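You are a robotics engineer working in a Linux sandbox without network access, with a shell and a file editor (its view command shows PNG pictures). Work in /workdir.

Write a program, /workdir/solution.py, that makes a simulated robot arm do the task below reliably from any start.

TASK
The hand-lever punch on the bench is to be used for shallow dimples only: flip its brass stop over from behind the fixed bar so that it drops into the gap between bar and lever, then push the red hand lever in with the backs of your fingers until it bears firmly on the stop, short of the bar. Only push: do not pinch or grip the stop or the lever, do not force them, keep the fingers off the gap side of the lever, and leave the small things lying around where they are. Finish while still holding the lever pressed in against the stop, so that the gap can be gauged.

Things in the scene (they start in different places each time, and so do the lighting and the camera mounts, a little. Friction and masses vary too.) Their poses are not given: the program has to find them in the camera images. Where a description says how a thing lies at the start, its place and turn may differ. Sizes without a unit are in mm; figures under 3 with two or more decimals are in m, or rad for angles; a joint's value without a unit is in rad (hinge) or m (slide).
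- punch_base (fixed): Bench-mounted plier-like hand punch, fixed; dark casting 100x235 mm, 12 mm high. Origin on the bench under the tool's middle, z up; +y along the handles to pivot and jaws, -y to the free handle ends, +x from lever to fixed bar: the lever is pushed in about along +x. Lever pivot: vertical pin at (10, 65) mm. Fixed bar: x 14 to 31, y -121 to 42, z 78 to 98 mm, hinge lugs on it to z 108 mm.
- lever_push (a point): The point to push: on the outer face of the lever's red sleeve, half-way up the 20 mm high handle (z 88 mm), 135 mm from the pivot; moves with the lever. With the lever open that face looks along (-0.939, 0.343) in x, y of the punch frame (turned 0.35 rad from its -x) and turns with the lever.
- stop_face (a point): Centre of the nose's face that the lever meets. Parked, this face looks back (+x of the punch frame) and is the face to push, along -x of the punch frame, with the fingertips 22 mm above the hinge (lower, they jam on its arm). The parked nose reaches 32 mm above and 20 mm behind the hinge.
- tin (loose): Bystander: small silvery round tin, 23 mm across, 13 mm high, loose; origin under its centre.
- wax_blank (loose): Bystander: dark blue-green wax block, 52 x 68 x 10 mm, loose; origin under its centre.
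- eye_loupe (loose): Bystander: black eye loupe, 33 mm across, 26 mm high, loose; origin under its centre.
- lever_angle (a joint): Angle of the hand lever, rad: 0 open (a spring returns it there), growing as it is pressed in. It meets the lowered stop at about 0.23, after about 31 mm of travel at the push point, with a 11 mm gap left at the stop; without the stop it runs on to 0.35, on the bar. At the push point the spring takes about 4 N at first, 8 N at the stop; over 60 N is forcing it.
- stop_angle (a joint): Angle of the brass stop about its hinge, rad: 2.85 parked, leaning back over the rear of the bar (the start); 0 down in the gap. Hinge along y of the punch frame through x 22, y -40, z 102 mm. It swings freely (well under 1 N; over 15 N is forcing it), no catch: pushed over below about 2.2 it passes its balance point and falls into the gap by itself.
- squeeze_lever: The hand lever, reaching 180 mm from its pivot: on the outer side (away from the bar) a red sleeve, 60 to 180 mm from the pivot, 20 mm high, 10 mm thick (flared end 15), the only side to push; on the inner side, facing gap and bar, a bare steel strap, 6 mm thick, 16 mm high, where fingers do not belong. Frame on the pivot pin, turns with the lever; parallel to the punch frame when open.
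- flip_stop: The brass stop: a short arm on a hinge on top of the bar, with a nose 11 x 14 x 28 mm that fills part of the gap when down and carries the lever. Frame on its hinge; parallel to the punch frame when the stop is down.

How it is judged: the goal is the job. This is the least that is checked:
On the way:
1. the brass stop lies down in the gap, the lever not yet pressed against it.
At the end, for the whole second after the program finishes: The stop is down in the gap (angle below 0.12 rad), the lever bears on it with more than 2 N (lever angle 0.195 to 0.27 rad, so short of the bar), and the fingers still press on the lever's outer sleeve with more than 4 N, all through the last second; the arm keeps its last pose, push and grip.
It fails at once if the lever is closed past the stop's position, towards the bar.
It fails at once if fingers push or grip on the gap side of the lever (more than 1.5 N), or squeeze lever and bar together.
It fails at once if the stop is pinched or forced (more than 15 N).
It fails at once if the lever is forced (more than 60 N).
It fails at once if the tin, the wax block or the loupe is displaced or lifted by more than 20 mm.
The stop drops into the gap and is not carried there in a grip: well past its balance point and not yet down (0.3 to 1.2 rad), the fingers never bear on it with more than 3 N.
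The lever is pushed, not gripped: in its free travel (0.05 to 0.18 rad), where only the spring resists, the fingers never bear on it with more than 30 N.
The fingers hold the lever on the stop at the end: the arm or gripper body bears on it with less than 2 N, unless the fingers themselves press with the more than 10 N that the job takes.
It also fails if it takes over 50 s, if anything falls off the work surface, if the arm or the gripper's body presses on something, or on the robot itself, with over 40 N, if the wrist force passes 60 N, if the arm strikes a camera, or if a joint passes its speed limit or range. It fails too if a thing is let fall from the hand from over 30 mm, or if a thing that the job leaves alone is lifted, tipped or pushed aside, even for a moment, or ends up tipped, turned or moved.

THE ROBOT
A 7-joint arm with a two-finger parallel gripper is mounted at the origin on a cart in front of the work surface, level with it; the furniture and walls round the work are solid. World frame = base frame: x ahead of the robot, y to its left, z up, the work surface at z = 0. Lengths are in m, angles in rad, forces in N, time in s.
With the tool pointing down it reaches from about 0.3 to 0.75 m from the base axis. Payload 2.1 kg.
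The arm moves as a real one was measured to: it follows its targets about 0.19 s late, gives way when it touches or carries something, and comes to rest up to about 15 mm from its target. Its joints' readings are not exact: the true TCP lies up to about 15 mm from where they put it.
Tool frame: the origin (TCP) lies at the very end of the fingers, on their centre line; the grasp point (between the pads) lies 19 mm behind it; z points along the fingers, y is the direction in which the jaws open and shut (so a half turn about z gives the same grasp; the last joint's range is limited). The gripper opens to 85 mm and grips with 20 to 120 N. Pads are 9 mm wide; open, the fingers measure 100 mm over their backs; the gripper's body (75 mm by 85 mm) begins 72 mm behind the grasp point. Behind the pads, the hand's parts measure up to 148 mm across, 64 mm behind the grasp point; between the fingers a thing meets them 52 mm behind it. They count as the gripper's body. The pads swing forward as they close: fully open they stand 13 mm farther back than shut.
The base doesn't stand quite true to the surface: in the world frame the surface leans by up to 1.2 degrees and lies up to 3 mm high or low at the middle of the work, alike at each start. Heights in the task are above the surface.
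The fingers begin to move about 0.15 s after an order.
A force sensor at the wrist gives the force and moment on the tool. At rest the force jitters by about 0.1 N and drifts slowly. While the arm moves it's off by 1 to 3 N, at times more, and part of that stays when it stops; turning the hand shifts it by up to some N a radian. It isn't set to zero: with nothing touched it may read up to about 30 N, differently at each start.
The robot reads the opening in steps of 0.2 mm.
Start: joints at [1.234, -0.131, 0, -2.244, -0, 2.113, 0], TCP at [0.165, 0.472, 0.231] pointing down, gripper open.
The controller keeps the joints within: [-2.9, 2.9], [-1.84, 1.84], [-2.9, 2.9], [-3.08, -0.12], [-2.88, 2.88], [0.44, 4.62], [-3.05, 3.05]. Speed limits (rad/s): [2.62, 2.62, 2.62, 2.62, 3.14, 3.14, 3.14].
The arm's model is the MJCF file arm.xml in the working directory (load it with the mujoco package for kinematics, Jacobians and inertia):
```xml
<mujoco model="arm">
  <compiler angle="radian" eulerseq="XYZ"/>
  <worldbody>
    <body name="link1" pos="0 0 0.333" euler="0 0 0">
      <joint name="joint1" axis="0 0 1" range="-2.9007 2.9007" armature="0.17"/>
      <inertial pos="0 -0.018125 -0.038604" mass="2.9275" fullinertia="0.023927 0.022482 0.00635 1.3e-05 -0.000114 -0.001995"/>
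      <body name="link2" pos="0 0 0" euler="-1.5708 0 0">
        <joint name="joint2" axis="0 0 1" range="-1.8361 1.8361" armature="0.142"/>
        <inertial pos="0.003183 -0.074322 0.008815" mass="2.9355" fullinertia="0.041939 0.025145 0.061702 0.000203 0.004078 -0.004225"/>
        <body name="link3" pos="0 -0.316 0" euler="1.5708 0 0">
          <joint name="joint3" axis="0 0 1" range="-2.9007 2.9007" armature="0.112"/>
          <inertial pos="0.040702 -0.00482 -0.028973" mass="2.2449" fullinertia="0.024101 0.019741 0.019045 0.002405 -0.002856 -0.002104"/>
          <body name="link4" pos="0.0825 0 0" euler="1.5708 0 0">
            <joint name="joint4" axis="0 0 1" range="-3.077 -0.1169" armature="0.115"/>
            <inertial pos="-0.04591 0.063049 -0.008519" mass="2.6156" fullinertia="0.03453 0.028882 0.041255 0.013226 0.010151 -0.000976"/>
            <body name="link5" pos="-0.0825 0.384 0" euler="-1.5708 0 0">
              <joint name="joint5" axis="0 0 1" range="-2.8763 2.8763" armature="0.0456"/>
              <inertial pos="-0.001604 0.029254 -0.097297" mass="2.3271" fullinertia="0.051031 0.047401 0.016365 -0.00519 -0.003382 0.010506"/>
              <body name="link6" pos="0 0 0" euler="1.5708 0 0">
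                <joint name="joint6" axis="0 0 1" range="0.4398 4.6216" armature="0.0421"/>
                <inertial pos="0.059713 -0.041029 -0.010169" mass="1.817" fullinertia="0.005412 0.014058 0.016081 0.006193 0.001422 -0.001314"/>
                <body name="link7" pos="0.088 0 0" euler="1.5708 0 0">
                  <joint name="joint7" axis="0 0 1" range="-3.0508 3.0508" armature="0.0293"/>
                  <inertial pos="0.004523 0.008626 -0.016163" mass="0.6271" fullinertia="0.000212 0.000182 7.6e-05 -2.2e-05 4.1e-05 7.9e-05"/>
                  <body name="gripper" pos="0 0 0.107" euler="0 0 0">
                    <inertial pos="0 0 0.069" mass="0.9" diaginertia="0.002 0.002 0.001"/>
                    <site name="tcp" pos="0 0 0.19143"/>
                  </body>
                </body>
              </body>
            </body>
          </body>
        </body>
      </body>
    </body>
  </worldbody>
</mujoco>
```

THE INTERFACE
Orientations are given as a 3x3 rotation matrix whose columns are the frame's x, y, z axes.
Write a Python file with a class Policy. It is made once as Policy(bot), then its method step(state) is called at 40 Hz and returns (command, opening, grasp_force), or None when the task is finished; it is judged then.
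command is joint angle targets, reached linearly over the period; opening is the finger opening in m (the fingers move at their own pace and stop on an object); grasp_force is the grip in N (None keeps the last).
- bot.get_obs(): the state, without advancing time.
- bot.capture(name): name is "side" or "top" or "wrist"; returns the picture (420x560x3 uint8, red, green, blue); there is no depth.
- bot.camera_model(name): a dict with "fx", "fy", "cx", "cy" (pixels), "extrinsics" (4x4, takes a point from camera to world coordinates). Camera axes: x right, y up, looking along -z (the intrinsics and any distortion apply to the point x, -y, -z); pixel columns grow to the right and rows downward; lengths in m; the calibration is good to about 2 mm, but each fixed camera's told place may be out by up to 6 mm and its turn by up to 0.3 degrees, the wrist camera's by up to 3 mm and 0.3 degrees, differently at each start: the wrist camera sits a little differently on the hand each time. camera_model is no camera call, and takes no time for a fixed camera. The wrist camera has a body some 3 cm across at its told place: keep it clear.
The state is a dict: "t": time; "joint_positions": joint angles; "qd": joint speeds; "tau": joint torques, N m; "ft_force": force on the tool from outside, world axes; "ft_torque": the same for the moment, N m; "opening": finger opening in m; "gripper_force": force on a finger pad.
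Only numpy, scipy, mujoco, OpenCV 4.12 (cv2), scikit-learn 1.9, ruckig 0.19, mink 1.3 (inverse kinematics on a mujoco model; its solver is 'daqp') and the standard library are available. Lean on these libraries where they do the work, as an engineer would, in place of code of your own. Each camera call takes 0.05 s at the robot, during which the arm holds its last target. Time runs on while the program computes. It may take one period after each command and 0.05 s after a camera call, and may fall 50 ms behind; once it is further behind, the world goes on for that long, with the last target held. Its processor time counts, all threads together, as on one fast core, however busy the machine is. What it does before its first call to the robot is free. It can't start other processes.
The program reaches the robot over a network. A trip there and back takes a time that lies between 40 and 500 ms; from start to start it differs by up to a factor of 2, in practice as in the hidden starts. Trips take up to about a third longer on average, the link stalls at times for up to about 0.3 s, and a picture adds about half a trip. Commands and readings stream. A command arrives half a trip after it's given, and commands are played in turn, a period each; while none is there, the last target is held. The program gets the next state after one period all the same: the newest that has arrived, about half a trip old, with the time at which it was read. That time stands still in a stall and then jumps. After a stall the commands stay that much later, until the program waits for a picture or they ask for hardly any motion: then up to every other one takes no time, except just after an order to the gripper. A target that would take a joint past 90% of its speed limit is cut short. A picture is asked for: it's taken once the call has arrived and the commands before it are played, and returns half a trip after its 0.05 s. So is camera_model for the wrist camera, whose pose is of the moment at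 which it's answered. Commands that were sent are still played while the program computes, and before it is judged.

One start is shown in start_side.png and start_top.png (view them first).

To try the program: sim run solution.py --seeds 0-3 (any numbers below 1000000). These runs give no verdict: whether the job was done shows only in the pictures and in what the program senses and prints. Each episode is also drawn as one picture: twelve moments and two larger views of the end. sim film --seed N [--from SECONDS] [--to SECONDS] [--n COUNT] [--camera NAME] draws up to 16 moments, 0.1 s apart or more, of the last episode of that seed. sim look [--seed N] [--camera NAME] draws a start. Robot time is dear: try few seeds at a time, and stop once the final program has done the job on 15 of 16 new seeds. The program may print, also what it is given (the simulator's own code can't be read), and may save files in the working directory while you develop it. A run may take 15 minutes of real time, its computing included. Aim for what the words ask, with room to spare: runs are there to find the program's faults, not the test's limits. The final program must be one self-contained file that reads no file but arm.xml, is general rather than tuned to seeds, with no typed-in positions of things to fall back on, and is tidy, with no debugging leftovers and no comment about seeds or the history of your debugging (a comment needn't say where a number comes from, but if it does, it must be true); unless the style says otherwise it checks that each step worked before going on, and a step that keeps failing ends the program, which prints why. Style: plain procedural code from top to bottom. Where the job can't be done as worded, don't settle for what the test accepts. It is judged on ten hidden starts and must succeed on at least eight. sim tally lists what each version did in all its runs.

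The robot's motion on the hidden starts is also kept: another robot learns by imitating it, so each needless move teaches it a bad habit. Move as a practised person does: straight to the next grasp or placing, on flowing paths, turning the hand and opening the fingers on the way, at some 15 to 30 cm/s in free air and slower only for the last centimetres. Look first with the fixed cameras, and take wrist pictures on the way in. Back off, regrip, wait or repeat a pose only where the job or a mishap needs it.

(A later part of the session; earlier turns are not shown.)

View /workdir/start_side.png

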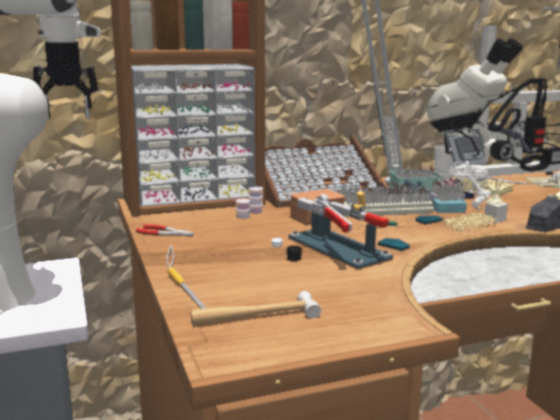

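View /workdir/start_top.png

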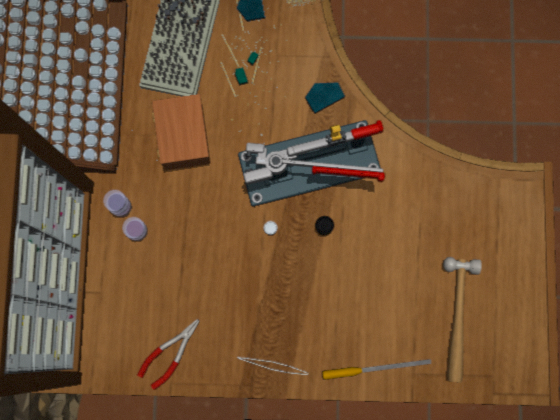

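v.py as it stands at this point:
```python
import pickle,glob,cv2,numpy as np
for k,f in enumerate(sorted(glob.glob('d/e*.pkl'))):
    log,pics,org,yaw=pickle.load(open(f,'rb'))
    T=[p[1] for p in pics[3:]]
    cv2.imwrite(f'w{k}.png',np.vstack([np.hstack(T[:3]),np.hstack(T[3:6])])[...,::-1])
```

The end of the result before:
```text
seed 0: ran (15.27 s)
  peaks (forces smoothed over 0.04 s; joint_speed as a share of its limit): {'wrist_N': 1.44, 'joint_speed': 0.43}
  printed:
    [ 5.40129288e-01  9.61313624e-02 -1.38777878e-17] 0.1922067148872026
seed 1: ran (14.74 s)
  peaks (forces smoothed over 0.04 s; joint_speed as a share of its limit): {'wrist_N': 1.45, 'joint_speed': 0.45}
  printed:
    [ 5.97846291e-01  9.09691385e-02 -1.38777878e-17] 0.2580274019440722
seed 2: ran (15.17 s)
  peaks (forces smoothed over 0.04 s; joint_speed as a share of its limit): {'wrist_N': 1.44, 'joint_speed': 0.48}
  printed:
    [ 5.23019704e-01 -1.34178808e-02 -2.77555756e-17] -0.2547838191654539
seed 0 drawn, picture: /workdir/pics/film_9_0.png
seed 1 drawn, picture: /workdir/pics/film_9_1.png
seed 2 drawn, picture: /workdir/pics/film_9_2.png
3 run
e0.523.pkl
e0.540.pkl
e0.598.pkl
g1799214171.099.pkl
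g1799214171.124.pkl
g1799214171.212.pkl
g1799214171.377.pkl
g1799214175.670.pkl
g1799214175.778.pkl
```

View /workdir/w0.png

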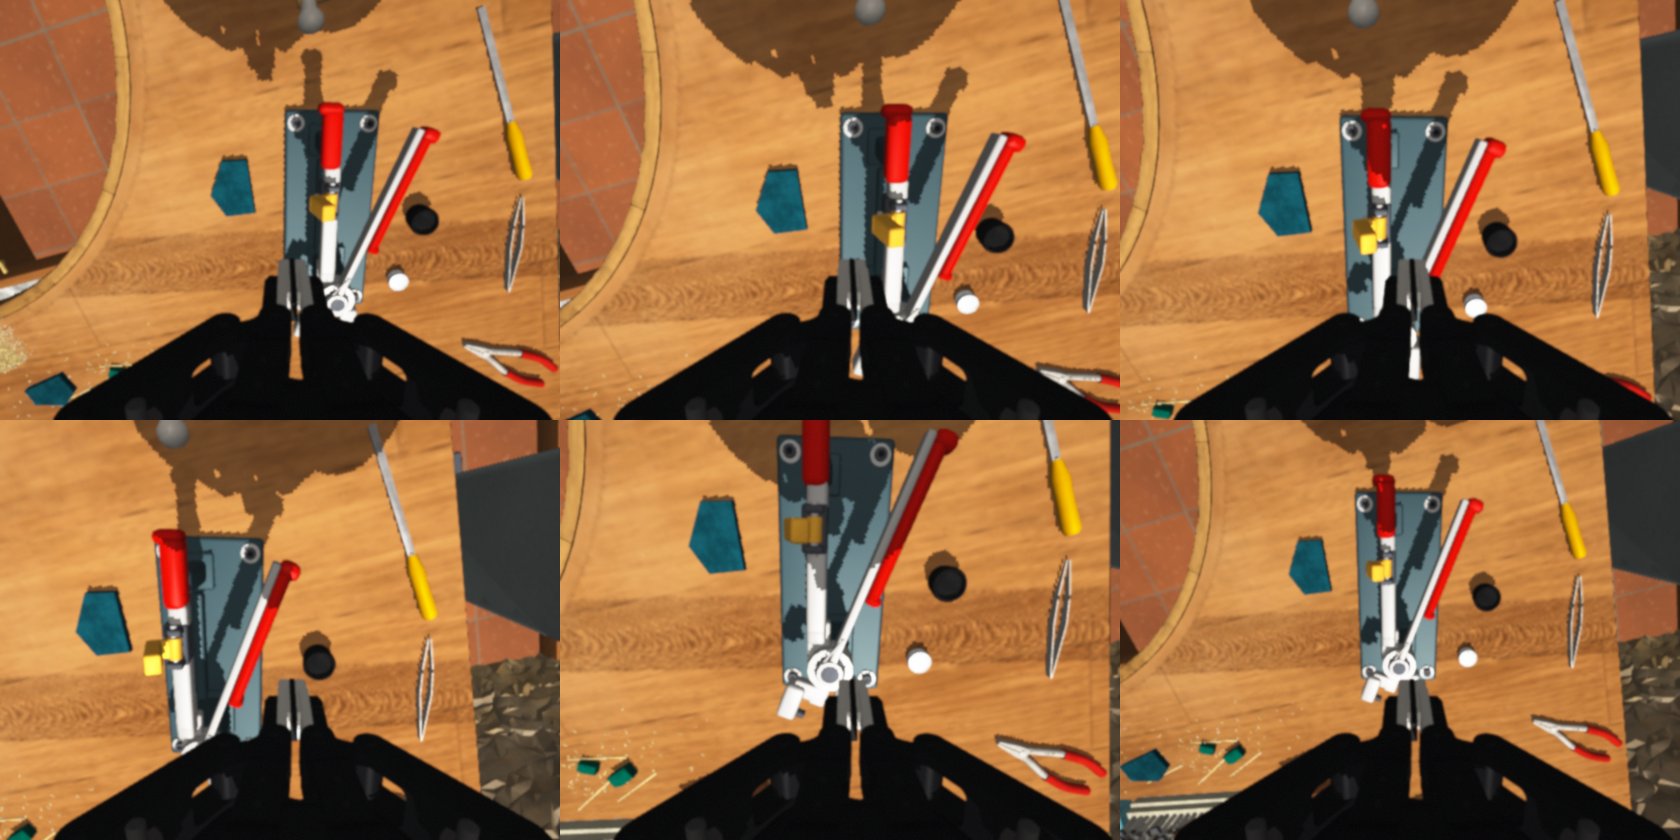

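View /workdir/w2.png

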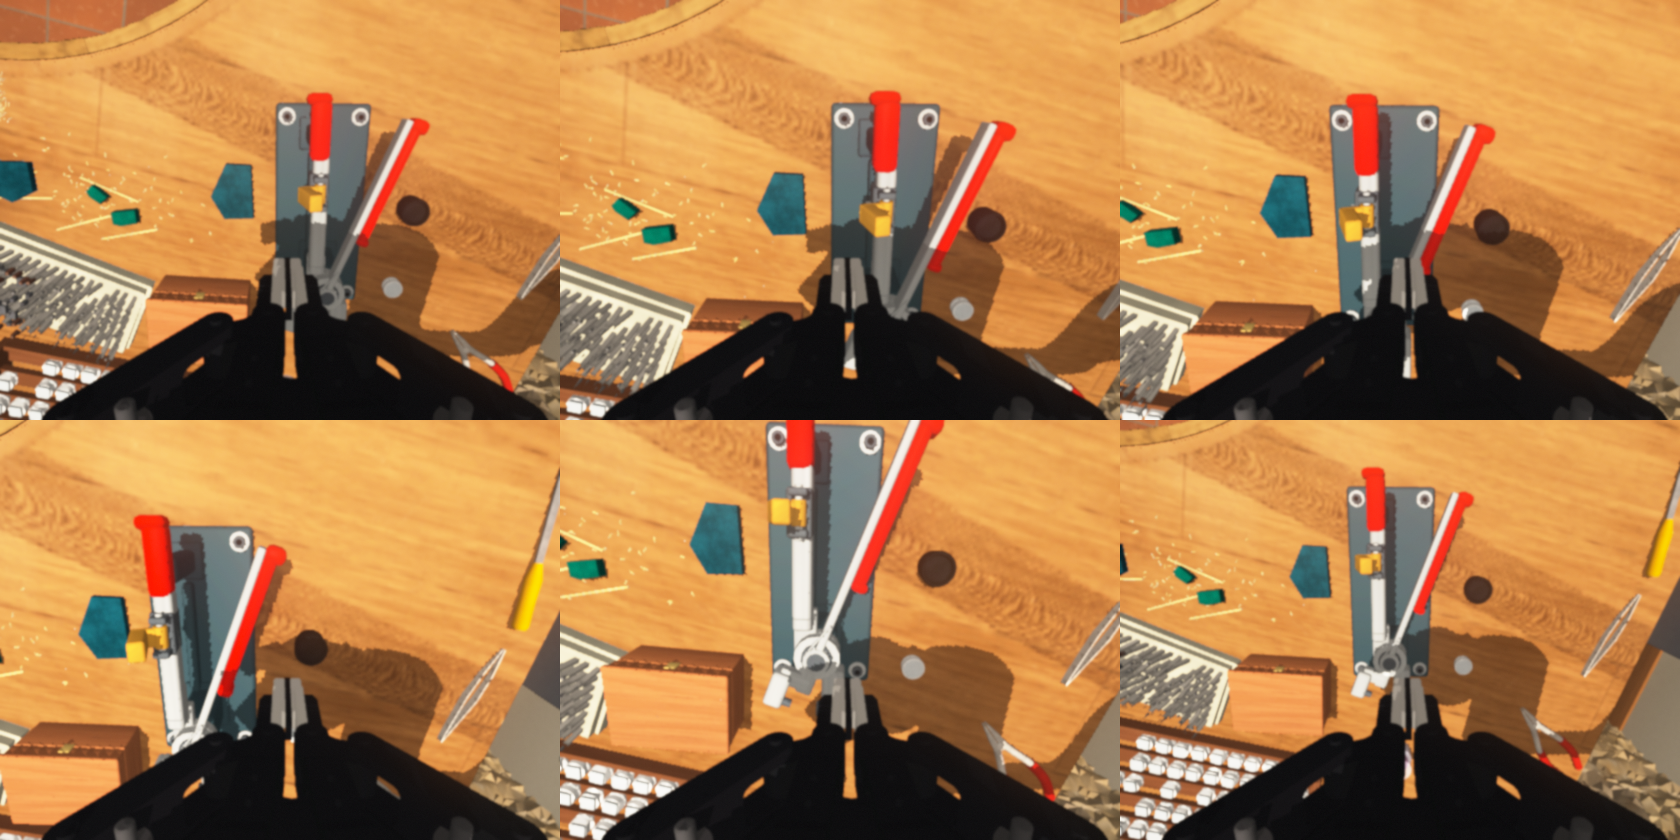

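```bash
cd /workdir; cat > v.py <<'E'
import pickle,glob,cv2,numpy as np,mujoco
np.set_printoptions(precision=1,suppress=True,linewidth=160)
m=mujoco.MjModel.from_xml_path('arm.xml');d=mujoco.MjData(m)
def fk(q):
    d.qpos[:]=q;mujoco.mj_kinematics(m,d);return d.site_xpos[0].copy()
T=[];Fg=[]
for k,f in enumerate(sorted(glob.glob('d/e*.pkl'))):
    log,pics,org,yaw=pickle.load(open(f,'rb'))
    T.append(np.vstack([cv2.resize(pics[j][1][85:325,x:x+140+60],None,fx=3,fy=3,interpolation=cv2.INTER_CUBIC) for j,x in((4,270),(5,215))]))
    Fg.append(np.vstack([cv2.resize(pics[j][1][245:345,240:340],None,fx=6,fy=6,interpolation=cv2.INTER_CUBIC) for j in(4,6)]))
    if k==0:
      for i,(s,q) in enumerate(log[:300]):
        if i%5==0:print(i,round(s['t'],3),fk(q)*1e3,(fk(s['joint_positions'])-fk(q))*1e3,(s['joint_positions']-q)*1e3,s['ft_force'],round(s['opening'],4))
    print([round(p[3]['t'],3) for p in pics])
    for i in range(1,len(log)):
        if log[i][0]['t']-log[i-1][0]['t']>.07: print(i,log[i][0]['t']-log[i-1][0]['t'],(fk(log[i][0]['joint_positions'])-fk(log[i-1][1]))*1e3,(log[i][0]['joint_positions']-log[i-1][1])*1e3,log[i][0]['ft_force'])
cv2.imwrite('t.png',np.hstack(T)[...,::-1]);cv2.imwrite('s.png',np.hstack(Fg)[...,::-1])
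E
python v.py
```

View /workdir/t.png

View /workdir/s.png

View /workdir/pics/film_9_0.png

```text
0 0.0 [165.5 472.1 231.9] [0. 0. 0.] [ 0.5 -1.  -0.5 -1.4 -0.   1.6 -0. ] [-0.2 -1.8 -7.3] 0.0854
5 0.608 [165.5 471.5 231.9] [ 0.   0.6 -0. ] [ 0.8  0.6 -0.5  0.4  0.   1.5  0.4] [-0.2 -1.9 -7.4] 0.0854
10 0.733 [165.5 468.7 231.9] [0.  3.3 0. ] [ 2.7  8.3 -0.6  8.9 -0.   0.6  2.3] [-0.2 -1.9 -7.5] 0.0818
15 0.858 [165.7 462.4 231.9] [0.  9.6 0. ] [ 7.2 25.8 -0.9 28.   0.  -1.   6.8] [ 0.  -1.9 -7.5] 0.0633
20 0.983 [166.2 451.7 231.9] [-0.1 20.  -0.1] [15.7 55.3 -1.7 59.4 -0.  -3.2 15.4] [-0.5 -1.7 -6.8] 0.0444
25 1.108 [167.6 436.1 231.9] [-1.  33.4 -1.5] [29.  96.3 -3.1 99.  -0.  -5.  30.1] [-0.2 -1.4 -6.7] 0.0257
30 1.233 [170.7 415.3 231.8] [-3.3 47.5 -3.3] [ 46.2 140.   -3.5 137.7   0.   -5.2  52.5] [-0.7 -1.7 -7.1] 0.007
35 1.358 [176.3 389.5 231.6] [-7.1 61.3 -4.1] [ 69.3 179.8  -3.6 170.2  -0.   -1.8  79. ] [-1.  -1.6 -8.7] 0.0
40 1.483 [185.6 358.9 231.3] [-12.5  74.4  -3.9] [101.  212.4  -4.1 192.5   0.    6.4 112.7] [ 0.3 -1.5 -8.7] 0.0
45 1.608 [199.4 324.2 230.9] [-19.9  86.3  -3.2] [143.6 233.8  -4.9 200.8   0.   19.7 156.9] [-0.1 -1.2 -7.1] 0.0
50 1.725 [218.5 286.2 230.4] [-30.   97.8  -2.4] [201.  242.6  -6.1 196.9   0.   31.7 216.2] [-0.4 -2.2 -8.2] 0.0
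55 1.858 [243.2 245.7 229.6] [-40.2 102.   -1.3] [258.3 214.9  -8.1 165.6   0.   33.2 274.8] [-0.7 -1.8 -8. ] 0.0
60 1.983 [273.3 203.8 228.7] [-51.6 105.3  -0. ] [315.9 156.9 -10.8 118.5   0.   22.3 333.8] [-2.2 -0.6 -8. ] 0.0
65 2.108 [308.2 161.7 227.7] [-62.8 105.5   1.3] [354.3  64.1 -13.7  52.2   0.   -0.5 373.4] [ 0.3 -2.3 -8.9] 0.0
70 2.233 [346.5 120.5 226.6] [-73.  102.5   2.6] [359.5 -49.1 -15.6 -27.7   0.  -25.6 380.8] [-1.  -0.7 -8. ] 0.0
75 2.35 [386.6  81.4 225.4] [-85.4  98.4   4.1] [ 340.8 -159.5  -15.8 -110.4    0.   -49.6  365.4] [ 0.7 -0.1 -6.6] 0.0
80 2.483 [426.5  45.6 224.2] [-94.5  84.9   5. ] [ 278.4 -256.8  -15.8 -197.5    0.   -52.2  304.7] [-1.  -2.6 -7.1] 0.0
85 2.608 [464.2  14.  223.1] [-100.1   74.9    7.8] [ 220.6 -317.2  -15.8 -264.5    0.   -33.   247.1] [-1.  -1.3 -7.4] 0.0
90 2.733 [497.7 -12.7 222.2] [-98.7  65.2  11. ] [ 168.7 -332.2  -15.8 -297.8   -0.    -7.4  192.9] [ 0.7 -1.2 -9.2] 0.0
95 2.858 [525.4 -33.9 221.3] [-90.6  54.8  12.5] [ 126.1 -309.7  -15.8 -298.     0.    14.7  146.5] [-1.  -1.6 -7.5] 0.0
100 2.983 [546.4 -49.4 220.7] [-77.1  43.5  11.4] [  92.1 -262.4  -15.8 -270.3   -0.    28.9  108.1] [ 0.1 -2.5 -6.9] 0.0
105 3.108 [560.3 -59.6 220.3] [-59.4  31.5   8.1] [  65.1 -202.3  -15.8 -223.5   -0.    39.    76.6] [ 0.7 -1.7 -7.2] 0.0
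110 3.233 [568.  -65.1 220.1] [-40.2  19.8   3.9] [  44.1 -139.8  -15.8 -167.1    0.    45.3   51.5] [ 0.9 -4.5 -7.8] 0.0
115 3.358 [570.7 -67.  220. ] [-23.    9.9  -0. ] [  28.9  -84.   -15.8 -111.3    0.    45.9   32.7] [ 0.4 -2.9 -6.8] 0.0
120 3.483 [571.  -67.2 220. ] [-11.2   3.4  -2.6] [ 19.7 -43.3 -15.8 -66.5   0.   39.1  20.8] [ 0.1 -1.9 -7.3] 0.0
125 3.608 [571.  -67.2 220. ] [-4.9  0.8 -3.4] [ 16.4 -21.7 -15.8 -40.6  -0.   32.4  15.8] [ 0.  -2.3 -7.1] 0.0
130 3.733 [571.  -67.2 220. ] [-2.6  0.6 -3.2] [ 16.2 -14.2 -15.6 -30.    0.   28.2  14.9] [-0.2 -2.2 -7.2] 0.0
135 3.858 [571.  -67.2 220. ] [-2.1  0.7 -2.5] [ 16.2 -13.5 -15.1 -27.2  -0.   25.9  14.9] [-0.2 -2.1 -6.8] 0.0
140 3.983 [571.  -67.2 220. ] [-2.   0.8 -2.2] [ 16.2 -13.5 -15.  -26.3   0.   25.   14.9] [-0.3 -1.8 -7. ] 0.0
145 4.108 [571.  -67.2 220. ] [-2.   0.8 -2.2] [ 16.2 -13.5 -15.  -26.2   0.   24.9  14.8] [-0.3 -1.7 -7.1] 0.0
150 4.233 [571.  -67.2 220. ] [-2.   0.9 -2.2] [ 16.3 -13.5 -15.  -26.2   0.   24.8  14.8] [-0.5 -2.  -7. ] 0.0
155 4.358 [571.  -67.2 220. ] [-2.   0.9 -2.2] [ 16.2 -13.5 -15.  -26.2   0.   24.8  14.8] [-0.2 -2.  -7.1] 0.0
160 4.483 [571.  -67.2 220. ] [-2.   0.9 -2.2] [ 16.2 -13.5 -15.  -26.2   0.   24.8  14.8] [-0.3 -2.  -7. ] 0.0
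165 4.833 [571.  -67.2 217.6] [-2.   0.8  0.3] [ 16.2 -15.8 -15.  -22.7   0.   19.   14.8] [-0.1 -1.9 -7. ] 0.0
170 4.958 [571.  -67.2 208.7] [-2.   0.8  9.1] [ 16.2 -24.6 -15.  -10.4  -0.   -2.1  14.8] [-0.3 -1.9 -7.3] 0.0
175 5.083 [571.  -67.2 195. ] [-2.2  0.9 22.2] [ 16.2 -38.2 -15.    7.5   0.  -34.6  14.8] [-0.2 -2.  -7.3] 0.0
180 5.208 [571.  -67.2 181.3] [-3.   0.9 32. ] [ 16.2 -47.2 -15.   23.9   0.  -67.   14.8] [-0.2 -2.4 -7.3] 0.0
185 5.333 [571.  -67.2 172.4] [-3.3  1.  31.7] [ 16.2 -42.7 -15.   31.3  -0.  -79.   14.8] [-0.1 -1.7 -7.3] 0.0
190 5.458 [571.  -67.2 170. ] [-2.6  0.8 20.3] [ 16.2 -25.7 -15.   23.8   0.  -58.4  14.8] [-0.6 -2.3 -7.5] 0.0
195 5.583 [571.  -67.2 170. ] [-2.6  0.8  7.3] [ 16.3  -6.9 -15.   14.    0.  -34.2  14.9] [-1.3 -0.9 -7.3] 0.0
200 5.708 [571.  -67.2 170. ] [-2.5  0.7  0.4] [ 16.2   4.  -15.   10.6   0.  -22.9  14.8] [ 0.5 -2.1 -7.6] 0.0
205 5.833 [571.  -67.2 170. ] [-2.2  0.7 -0.5] [ 16.3   5.9 -15.   10.6   0.  -20.8  14.8] [-0.1 -1.9 -6.7] 0.0
210 5.958 [571.  -67.2 170. ] [-2.   0.7 -0.4] [ 16.2   5.9 -15.   10.6   0.  -20.1  14.8] [-0.3 -1.9 -7.1] 0.0
215 6.083 [571.  -67.2 170. ] [-2.   0.7 -0.4] [ 16.2   5.9 -15.   10.5   0.  -19.9  14.8] [-0.3 -2.1 -7.2] 0.0
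220 6.208 [571.  -67.2 170. ] [-2.   0.7 -0.4] [ 16.3   5.9 -15.   10.5   0.  -19.8  14.8] [-0.2 -2.  -7. ] 0.0
225 6.558 [570.9 -67.2 170. ] [-1.8  0.6 -0.4] [ 16.2   6.2 -15.   11.    0.  -20.   14.8] [-0.1 -2.  -7.1] 0.0
230 6.683 [566.7 -66.1 170. ] [ 2.3 -0.4 -0.4] [ 15.2  18.  -15.   27.    0.  -24.2  13.7] [-0.3 -1.9 -7.1] 0.0
235 6.808 [555.  -63.1 170. ] [14.  -3.5 -0.4] [ 12.2  51.3 -15.   71.7   0.  -35.6  10.8] [-0.2 -2.2 -7.1] 0.0
240 6.933 [538.6 -58.8 170. ] [29.9 -7.6 -0.9] [  7.8  97.6 -14.7 131.1   0.  -49.6   6.4] [ 0.4 -2.1 -6.4] 0.0
245 7.058 [523.4 -54.8 170. ] [ 40.2 -10.2  -3.5] [  3.4 132.3 -13.4 168.1  -0.  -55.3   2. ] [ 0.6 -1.9 -7.2] 0.0
250 7.183 [514.7 -52.6 170. ] [37.5 -9.6 -5.8] [  0.8 131.2 -10.8 158.1  -0.  -50.6  -0.6] [ 0.6 -2.1 -7.3] 0.0
255 7.308 [512.9 -52.1 170. ] [24.8 -6.5 -6.1] [  0.3  97.4  -7.5 112.6   0.  -41.2  -1.1] [-0.2 -2.  -7. ] 0.0
260 7.433 [512.9 -52.1 170. ] [12.3 -3.9 -4.5] [  0.3  59.6  -5.1  67.9   0.  -33.5  -1.1] [-0.7 -2.5 -6.9] 0.0
265 7.558 [512.9 -52.1 170. ] [ 5.2 -2.7 -2.5] [  0.3  34.8  -4.3  41.5   0.  -29.1  -1.1] [-0.2 -1.9 -6.9] 0.0
270 7.683 [512.9 -52.1 170. ] [ 2.6 -2.4 -1.5] [  0.3  24.4  -4.4  30.8   0.  -26.6  -1.1] [-0.3 -2.4 -7.1] 0.0
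275 7.808 [512.9 -52.1 170. ] [ 2.  -2.3 -1.6] [  0.3  22.5  -4.4  27.9   0.  -24.8  -1.1] [-0.2 -2.  -7.3] 0.0
280 7.933 [512.9 -52.1 170. ] [ 1.9 -2.3 -2. ] [  0.3  22.5  -4.4  26.9  -0.  -23.9  -1.1] [-0.3 -2.1 -7.3] 0.0
285 8.058 [512.9 -52.1 170. ] [ 1.8 -2.3 -2.1] [  0.3  22.5  -4.4  26.7  -0.  -23.6  -1.1] [-0.1 -2.  -7.2] 0.0
290 8.4 [512.5 -52.  170. ] [ 2.2 -2.4 -2.1] [  0.1  23.7  -4.4  28.1   0.  -23.8  -1.3] [-0.  -1.9 -7.4] 0.0
295 8.525 [506.9 -50.6 170. ] [ 7.8 -3.9 -2.1] [ -1.6  39.7  -4.4  47.6  -0.  -27.4  -3. ] [ 0.1 -1.9 -7.5] 0.0
[0.108, 0.267, 0.483, 4.708, 6.533, 8.35, 10.183, 12.008, 13.842]
1 0.5 [-0. -0. -0.] [ 0.5 -1.  -0.5 -1.4  0.   1.6 -0. ] [-0.3 -1.8 -7.4]
161 0.25 [-2.   0.8 -2.2] [ 16.2 -13.5 -15.  -26.2  -0.   24.8  14.8] [-0.2 -1.8 -7. ]
225 0.25 [-1.9  0.7 -0.4] [ 16.2   5.9 -15.   10.6   0.  -19.9  14.8] [-0.1 -2.  -7.1]
289 0.2416999999999998 [ 1.8 -2.3 -2.1] [  0.3  22.6  -4.4  26.7   0.  -23.6  -1.1] [-0.2 -1.9 -7.4]
344 0.1333000000000002 [ 1.2 -3.4 -1.5] [ -3.6  22.2  -4.   24.8   0.  -23.3 -21.2] [-0.2 -2.  -7. ]
353 0.2583000000000002 [ 1.2 -3.4 -1.5] [ -3.6  22.1  -3.9  24.6  -0.  -23.1 -21.3] [-0.3 -2.  -7.2]
417 0.25 [-2. -1. -2.] [ -0.7 -10.3  -0.9 -21.6   0.   22.2 -19. ] [-0.1 -2.  -7.1]
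[0.125, 0.267, 0.525, 4.758, 6.592, 8.433, 10.267, 12.108, 13.942]
1 0.55 [0. 0. 0.] [ 0.4 -0.9 -0.5 -1.3  0.   1.6 -0. ] [ 2.6  4.9 -8.5]
161 0.2583000000000002 [-2.7 -0.4 -2. ] [ 12.9 -15.2 -12.8 -28.7   0.   24.5  14.3] [ 2.2  5.1 -8.5]
225 0.25839999999999996 [-2.2 -0.4 -0.7] [ 12.9   6.3 -12.8  11.   -0.  -20.3  14.3] [ 2.4  5.4 -8.4]
289 0.27500000000000036 [ 2.1  0.8 -2.4] [ 14.2  23.  -12.8  28.1   0.  -24.5  14.9] [ 2.6  5.3 -8.4]
332 0.08330000000000126 [ 2.8  1.5 -1.7] [ 15.   26.8 -12.8  32.1  -0.  -27.6  15.3] [ 2.4  5.  -8.7]
353 0.26670000000000016 [ 1.5  1.3 -1.9] [ 14.9  22.3 -12.8  25.7   0.  -24.   15.3] [ 2.4  4.9 -8.3]
417 0.2583000000000002 [-2.8 -0.8 -1.6] [  0.5 -12.2  -0.6 -22.8   0.   19.7 -17.8] [ 2.2  5.1 -8.6]
[0.092, 0.225, 0.375, 4.558, 6.325, 8.1, 9.867, 11.65, 13.417]
1 0.4083 [ 0. -0. -0.] [ 0.5 -0.9 -0.5 -1.4  0.   1.6 -0. ] [ 0.8 -4.8 -2.1]
161 0.21670000000000034 [-3.1 -0.8 -1.7] [ 11.8 -18.  -12.5 -33.5   0.   24.9  14.1] [ 0.8 -4.4 -2.5]
225 0.20000000000000018 [-2.2 -0.8 -1. ] [ 11.8   7.  -12.5  11.7   0.  -20.2  14.1] [ 0.9 -4.5 -2.2]
289 0.19169999999999998 [ 2.5 -0.1 -2.9] [ 12.5  24.2 -12.5  31.3   0.  -25.2  14.3] [ 0.8 -4.7 -2. ]
353 0.1999999999999993 [ 2.   0.4 -2.5] [ 13.4  23.1 -12.5  28.2   0.  -24.8  14.6] [ 1.2 -4.6 -2.1]
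417 0.20000000000000107 [-2.7 -0.3 -1.6] [  2.1 -13.8  -1.6 -26.6  -0.   24.  -16.7] [ 1.1 -4.7 -2.2]
```

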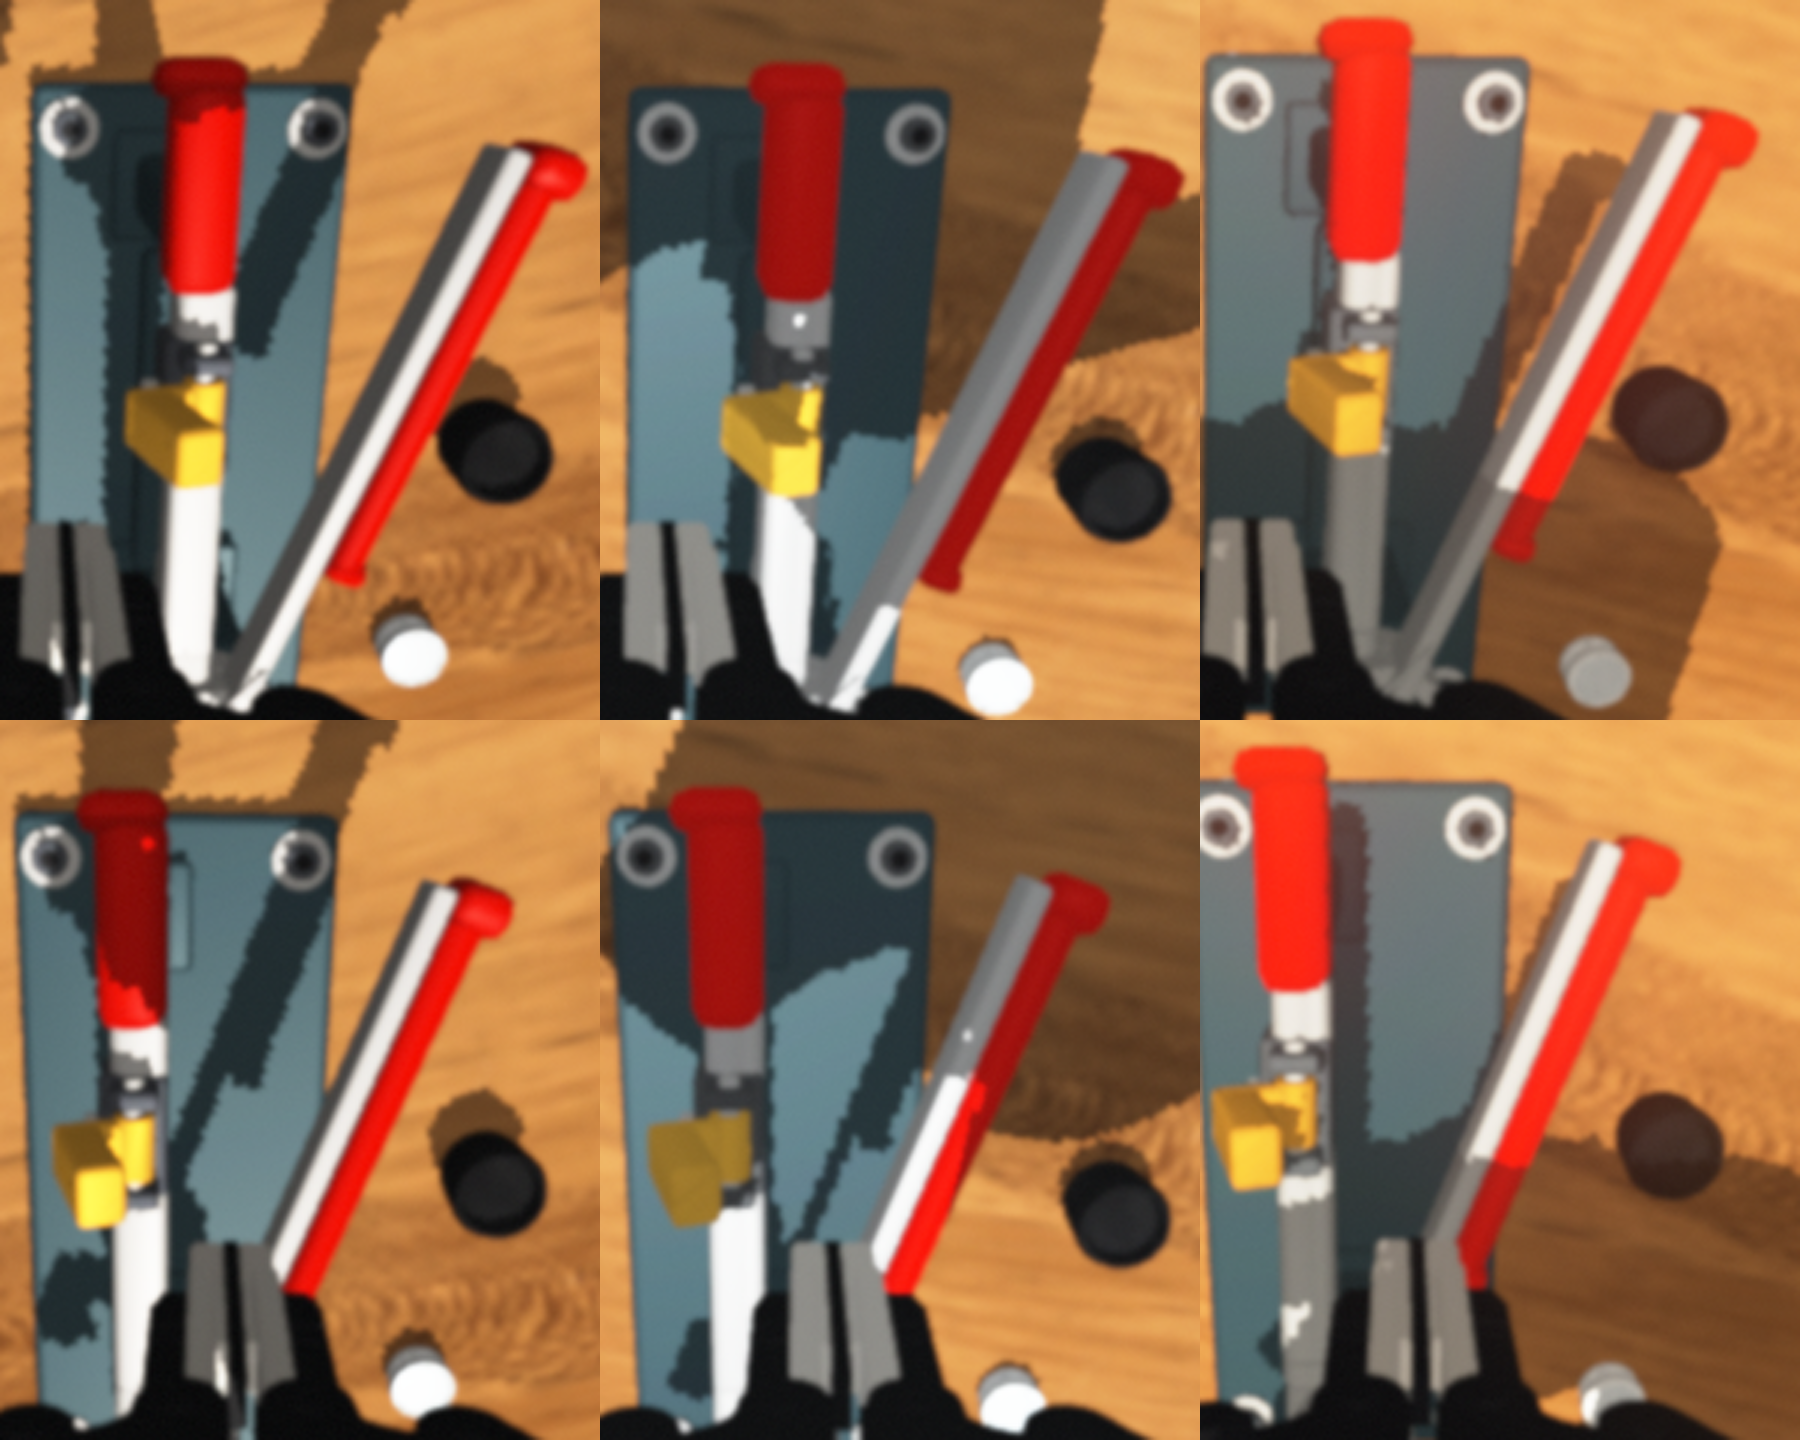

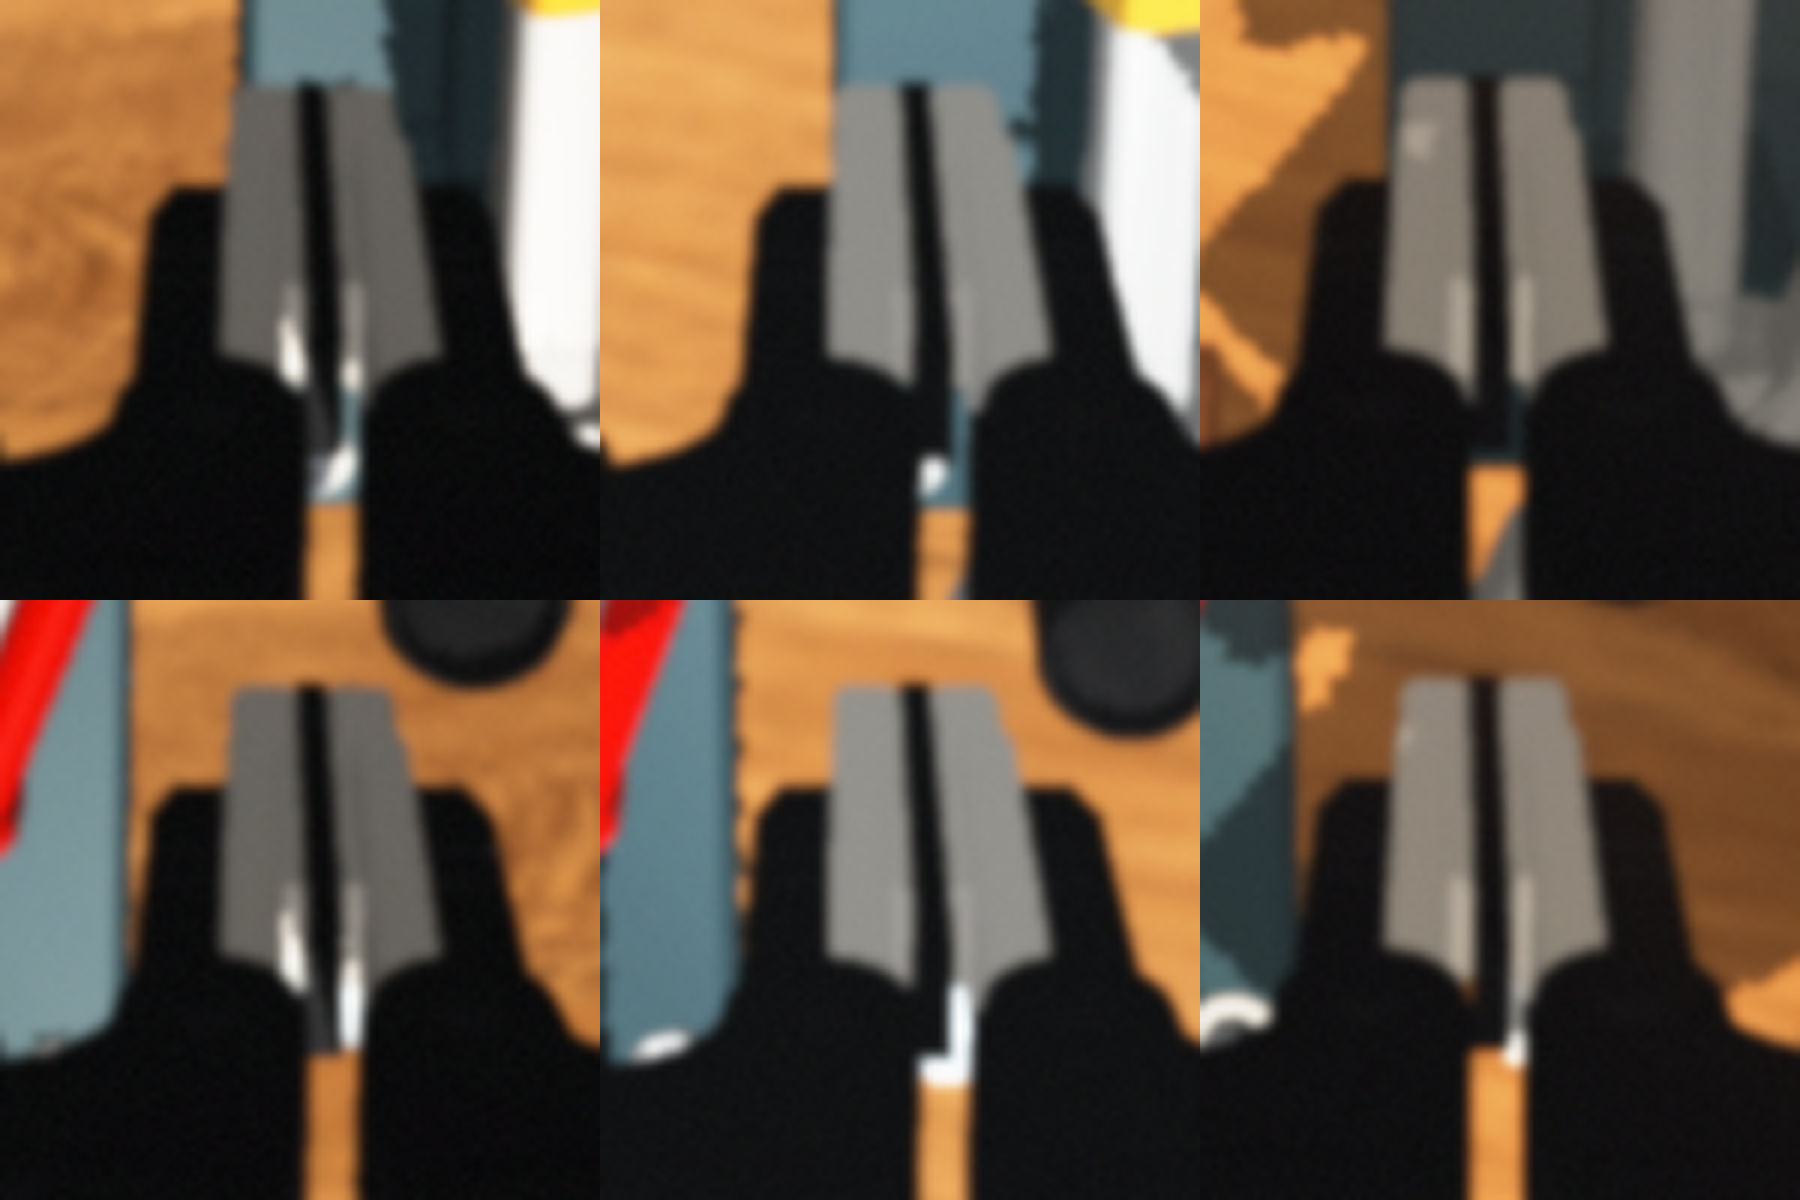

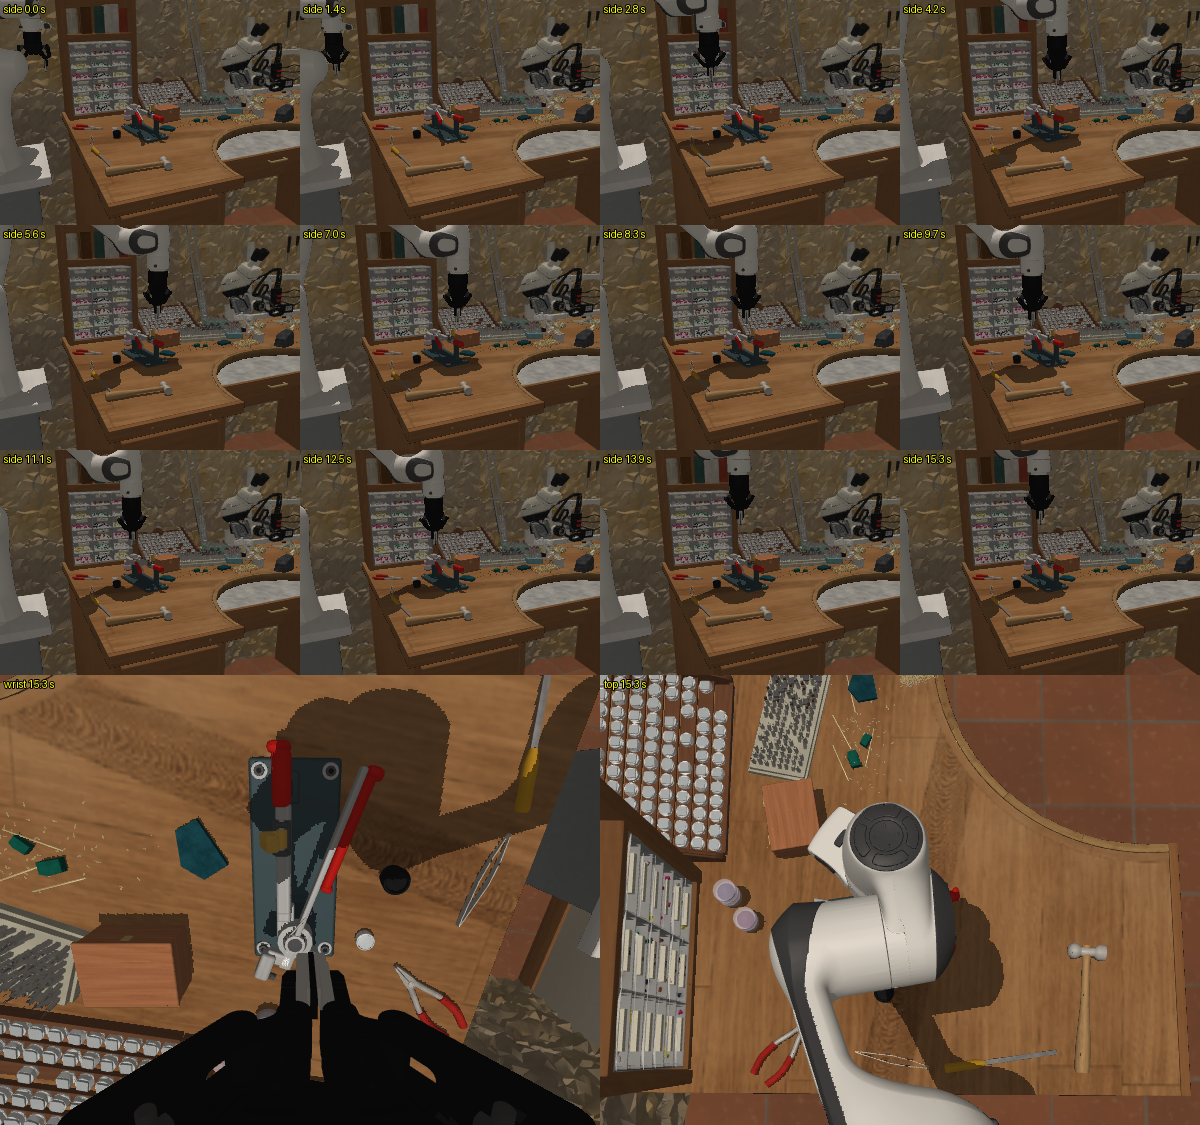

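```bash
cd /workdir; cat > idn.py <<'E'
import pickle,glob,numpy as np,mujoco
np.set_printoptions(precision=3,suppress=True,linewidth=160)
m=mujoco.MjModel.from_xml_path('arm.xml');d=mujoco.MjData(m)
for f in sorted(glob.glob('d/e*.pkl')):
    log,pics,org,yaw=pickle.load(open(f,'rb'))
    t=np.array([s['t'] for s,q in log]);C=np.array([q for s,q in log]);Q=np.array([s['joint_positions'] for s,q in log]);V=np.array([s['qd'] for s,q in log]);TA=np.array([s['tau'] for s,q in log])
    res=[]
    for lag in np.arange(1,9,.5):
        A=[];b=[]
        for i in range(12,len(t)):
            if t[i]-t[i-10]>.27 or t[i]-t[i-10]<.23:continue
            d.qpos[:]=Q[i];d.qvel[:]=0;mujoco.mj_forward(m,d);J=np.zeros((6,7));mujoco.mj_jacSite(m,d,J[:3],J[3:],0)
            k=int(lag);c=C[i-k]+(lag-k)*(C[i-k-1]-C[i-k]);e=c-Q[i];v=V[i]
            A.append(np.c_[np.diag(e),J[:3].T@J[:3]@e,J[3:].T@J[3:]@e,-np.diag(v),-J[:3].T@J[:3]@v,-J[3:].T@J[3:]@v]);b.append(TA[i]-d.qfrc_bias)
        A=np.vstack(A);b=np.concatenate(b);x=np.linalg.lstsq(A,b,rcond=None)[0];res.append((np.std(A@x-b),lag,x))
    r=min(res,key=lambda r:r[0]);print(r,np.std(b))
    for i in range(20,130,10):
        d.qpos[:]=Q[i];d.qvel[:]=0;mujoco.mj_forward(m,d);print('   ',TA[i]-d.qfrc_bias,V[i])
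E
python idn.py
```

```text
(np.float64(0.27701267628499465), np.float64(7.0), array([ 22.645,  51.537,  75.98 ,  23.376, 792.903,  35.876,  17.882, 299.596,   4.378,   2.693,   9.564, -17.543,   6.042,  -9.957,   5.649,   1.925,  28.715,
         1.144])) 0.8879522490680921
    [-0.529 -0.766 -0.158 -0.948 -0.035 -0.206 -0.155] [ 0.001  0.001 -0.012 -0.01  -0.001  0.     0.   ]
    [-0.922 -2.399 -0.416 -0.671 -0.203 -0.179 -0.408] [-0.07  -0.156 -0.001 -0.193 -0.     0.002 -0.042]
    [-1.088 -2.189 -0.669 -0.797 -0.238 -0.441 -0.42 ] [-0.203 -0.404 -0.005 -0.411 -0.    -0.    -0.208]
    [-1.443 -1.635 -0.704 -0.575 -0.233 -0.542 -0.448] [-0.438 -0.573 -0.013 -0.522 -0.    -0.065 -0.461]
    [-1.552 -0.599 -0.462 -0.574 -0.353 -0.63  -0.389] [-0.845 -0.579 -0.023 -0.454 -0.001 -0.11  -0.887]
    [-0.803  0.84  -0.001 -0.356 -0.453 -0.367 -0.397] [-1.217 -0.23  -0.005 -0.171 -0.    -0.002 -1.26 ]
    [ 0.37   2.607  0.717  1.881 -0.419  0.751 -0.4  ] [-1.166  0.246 -0.001  0.163 -0.     0.182 -1.216]
    [ 0.502  2.003  1.13   1.262 -0.276  0.636 -0.224] [-0.75   0.797 -0.     0.687  0.001  0.135 -0.826]
    [ 0.385  0.161  1.36   0.584 -0.151  0.413 -0.391] [-0.404  0.879 -0.     0.839 -0.     0.001 -0.469]
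    [ 0.504 -1.135  1.662  0.68  -0.166 -0.497 -0.462] [-0.187  0.61   0.     0.618  0.001 -0.001 -0.225]
    [ 0.346 -1.216  1.472  1.048 -0.167 -0.62  -0.408] [-0.046  0.247 -0.001  0.282 -0.002 -0.061 -0.066]
(np.float64(0.24694108029676257), np.float64(6.5), array([  23.426,   48.164,   69.648,   22.167, -913.627,   31.84 ,   17.709,  251.27 ,    7.738,    2.996,    9.264,  -17.453,    5.663,   -6.659,    4.58 ,
          2.325,   25.373,    0.889])) 0.8663122206668279
    [-0.517 -0.639 -0.19  -0.827  0.052 -0.226 -0.074] [-0.    -0.001 -0.011 -0.01   0.001 -0.     0.   ]
    [-0.869 -2.328 -0.437 -0.753 -0.148 -0.189 -0.332] [-0.069 -0.151  0.001 -0.191  0.    -0.    -0.044]
    [-1.094 -2.015 -0.599 -0.714 -0.312 -0.356 -0.479] [-0.2   -0.382 -0.008 -0.39  -0.     0.001 -0.236]
    [-1.377 -1.297 -0.716 -0.505 -0.251 -0.544 -0.384] [-0.429 -0.507 -0.012 -0.468  0.001 -0.036 -0.539]
    [-1.381 -0.231 -0.463 -0.514 -0.3   -0.52  -0.491] [-0.758 -0.428 -0.017 -0.354 -0.    -0.043 -0.97 ]
    [-0.636  0.589 -0.06  -0.175 -0.323 -0.049 -0.38 ] [-0.998 -0.048 -0.003 -0.031 -0.    -0.    -1.312]
    [ 0.174  2.624  0.503  1.956 -0.222  0.602 -0.366] [-0.897  0.358  0.001  0.307  0.001  0.137 -1.29 ]
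    [ 0.221  1.764  0.826  1.134 -0.16   0.551 -0.397] [-0.581  0.802  0.001  0.762 -0.     0.043 -0.994]
    [ 0.421  0.107  1.185  0.713 -0.189 -0.183 -0.301] [-0.321  0.831  0.     0.848 -0.     0.    -0.663]
    [ 0.476 -1.176  1.365  0.902  0.009 -0.571 -0.426] [-0.152  0.583  0.     0.66   0.001 -0.112 -0.369]
    [ 0.309 -0.978  1.311  0.964  0.009 -0.616 -0.346] [-0.038  0.235  0.     0.301 -0.001 -0.087 -0.118]
(np.float64(0.38242608378654236), np.float64(6.0), array([   18.463,    48.007,    73.989,    17.471, -4302.374,    34.165,    21.253,   221.823,     5.542,     3.159,     9.658,   -19.423,     5.14 ,
           1.452,     4.643,     3.563,    22.221,    -0.069])) 0.9095870845320311
    [-0.585 -1.097 -0.193 -0.987 -0.082 -0.096 -0.154] [-0.    -0.001 -0.014 -0.02   0.     0.    -0.001]
    [-0.827 -2.308 -0.347 -0.608 -0.13  -0.16  -0.455] [-0.077 -0.168 -0.002 -0.204 -0.     0.002 -0.061]
    [-1.206 -1.926 -0.684 -0.756 -0.221 -0.313 -0.423] [-0.221 -0.389 -0.004 -0.392  0.    -0.    -0.264]
    [ 0.019 -0.638  0.457 -0.236 -0.207 -0.568 -0.443] [-0.41  -0.463 -0.029 -0.423  0.001 -0.015 -0.503]
    [-1.878 -0.37  -1.06  -0.389 -0.345 -0.611 -0.421] [-0.755 -0.356 -0.005 -0.304 -0.    -0.026 -0.976]
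    [-0.605  0.812 -0.185  0.174 -0.365  0.147 -0.351] [-1.039  0.01  -0.007  0.01  -0.    -0.008 -1.379]
    [ 0.218  2.869  0.512  1.886 -0.219  0.596 -0.308] [-0.898  0.479 -0.     0.446 -0.     0.122 -1.341]
    [ 0.232  1.868  0.849  1.01  -0.123  0.47  -0.396] [-0.573  0.936 -0.001  0.947  0.    -0.002 -1.043]
    [ 0.518 -0.216  1.206  0.79  -0.111 -0.728 -0.368] [-0.309  0.959 -0.     1.069 -0.002 -0.128 -0.697]
    [ 0.689 -1.374  1.458  0.844 -0.048 -0.637 -0.289] [-0.148  0.68  -0.001  0.873  0.001 -0.242 -0.394]
    [ 0.479 -1.173  1.32   1.036  0.056 -0.537 -0.378] [-0.038  0.313  0.001  0.434  0.    -0.145 -0.138]
```

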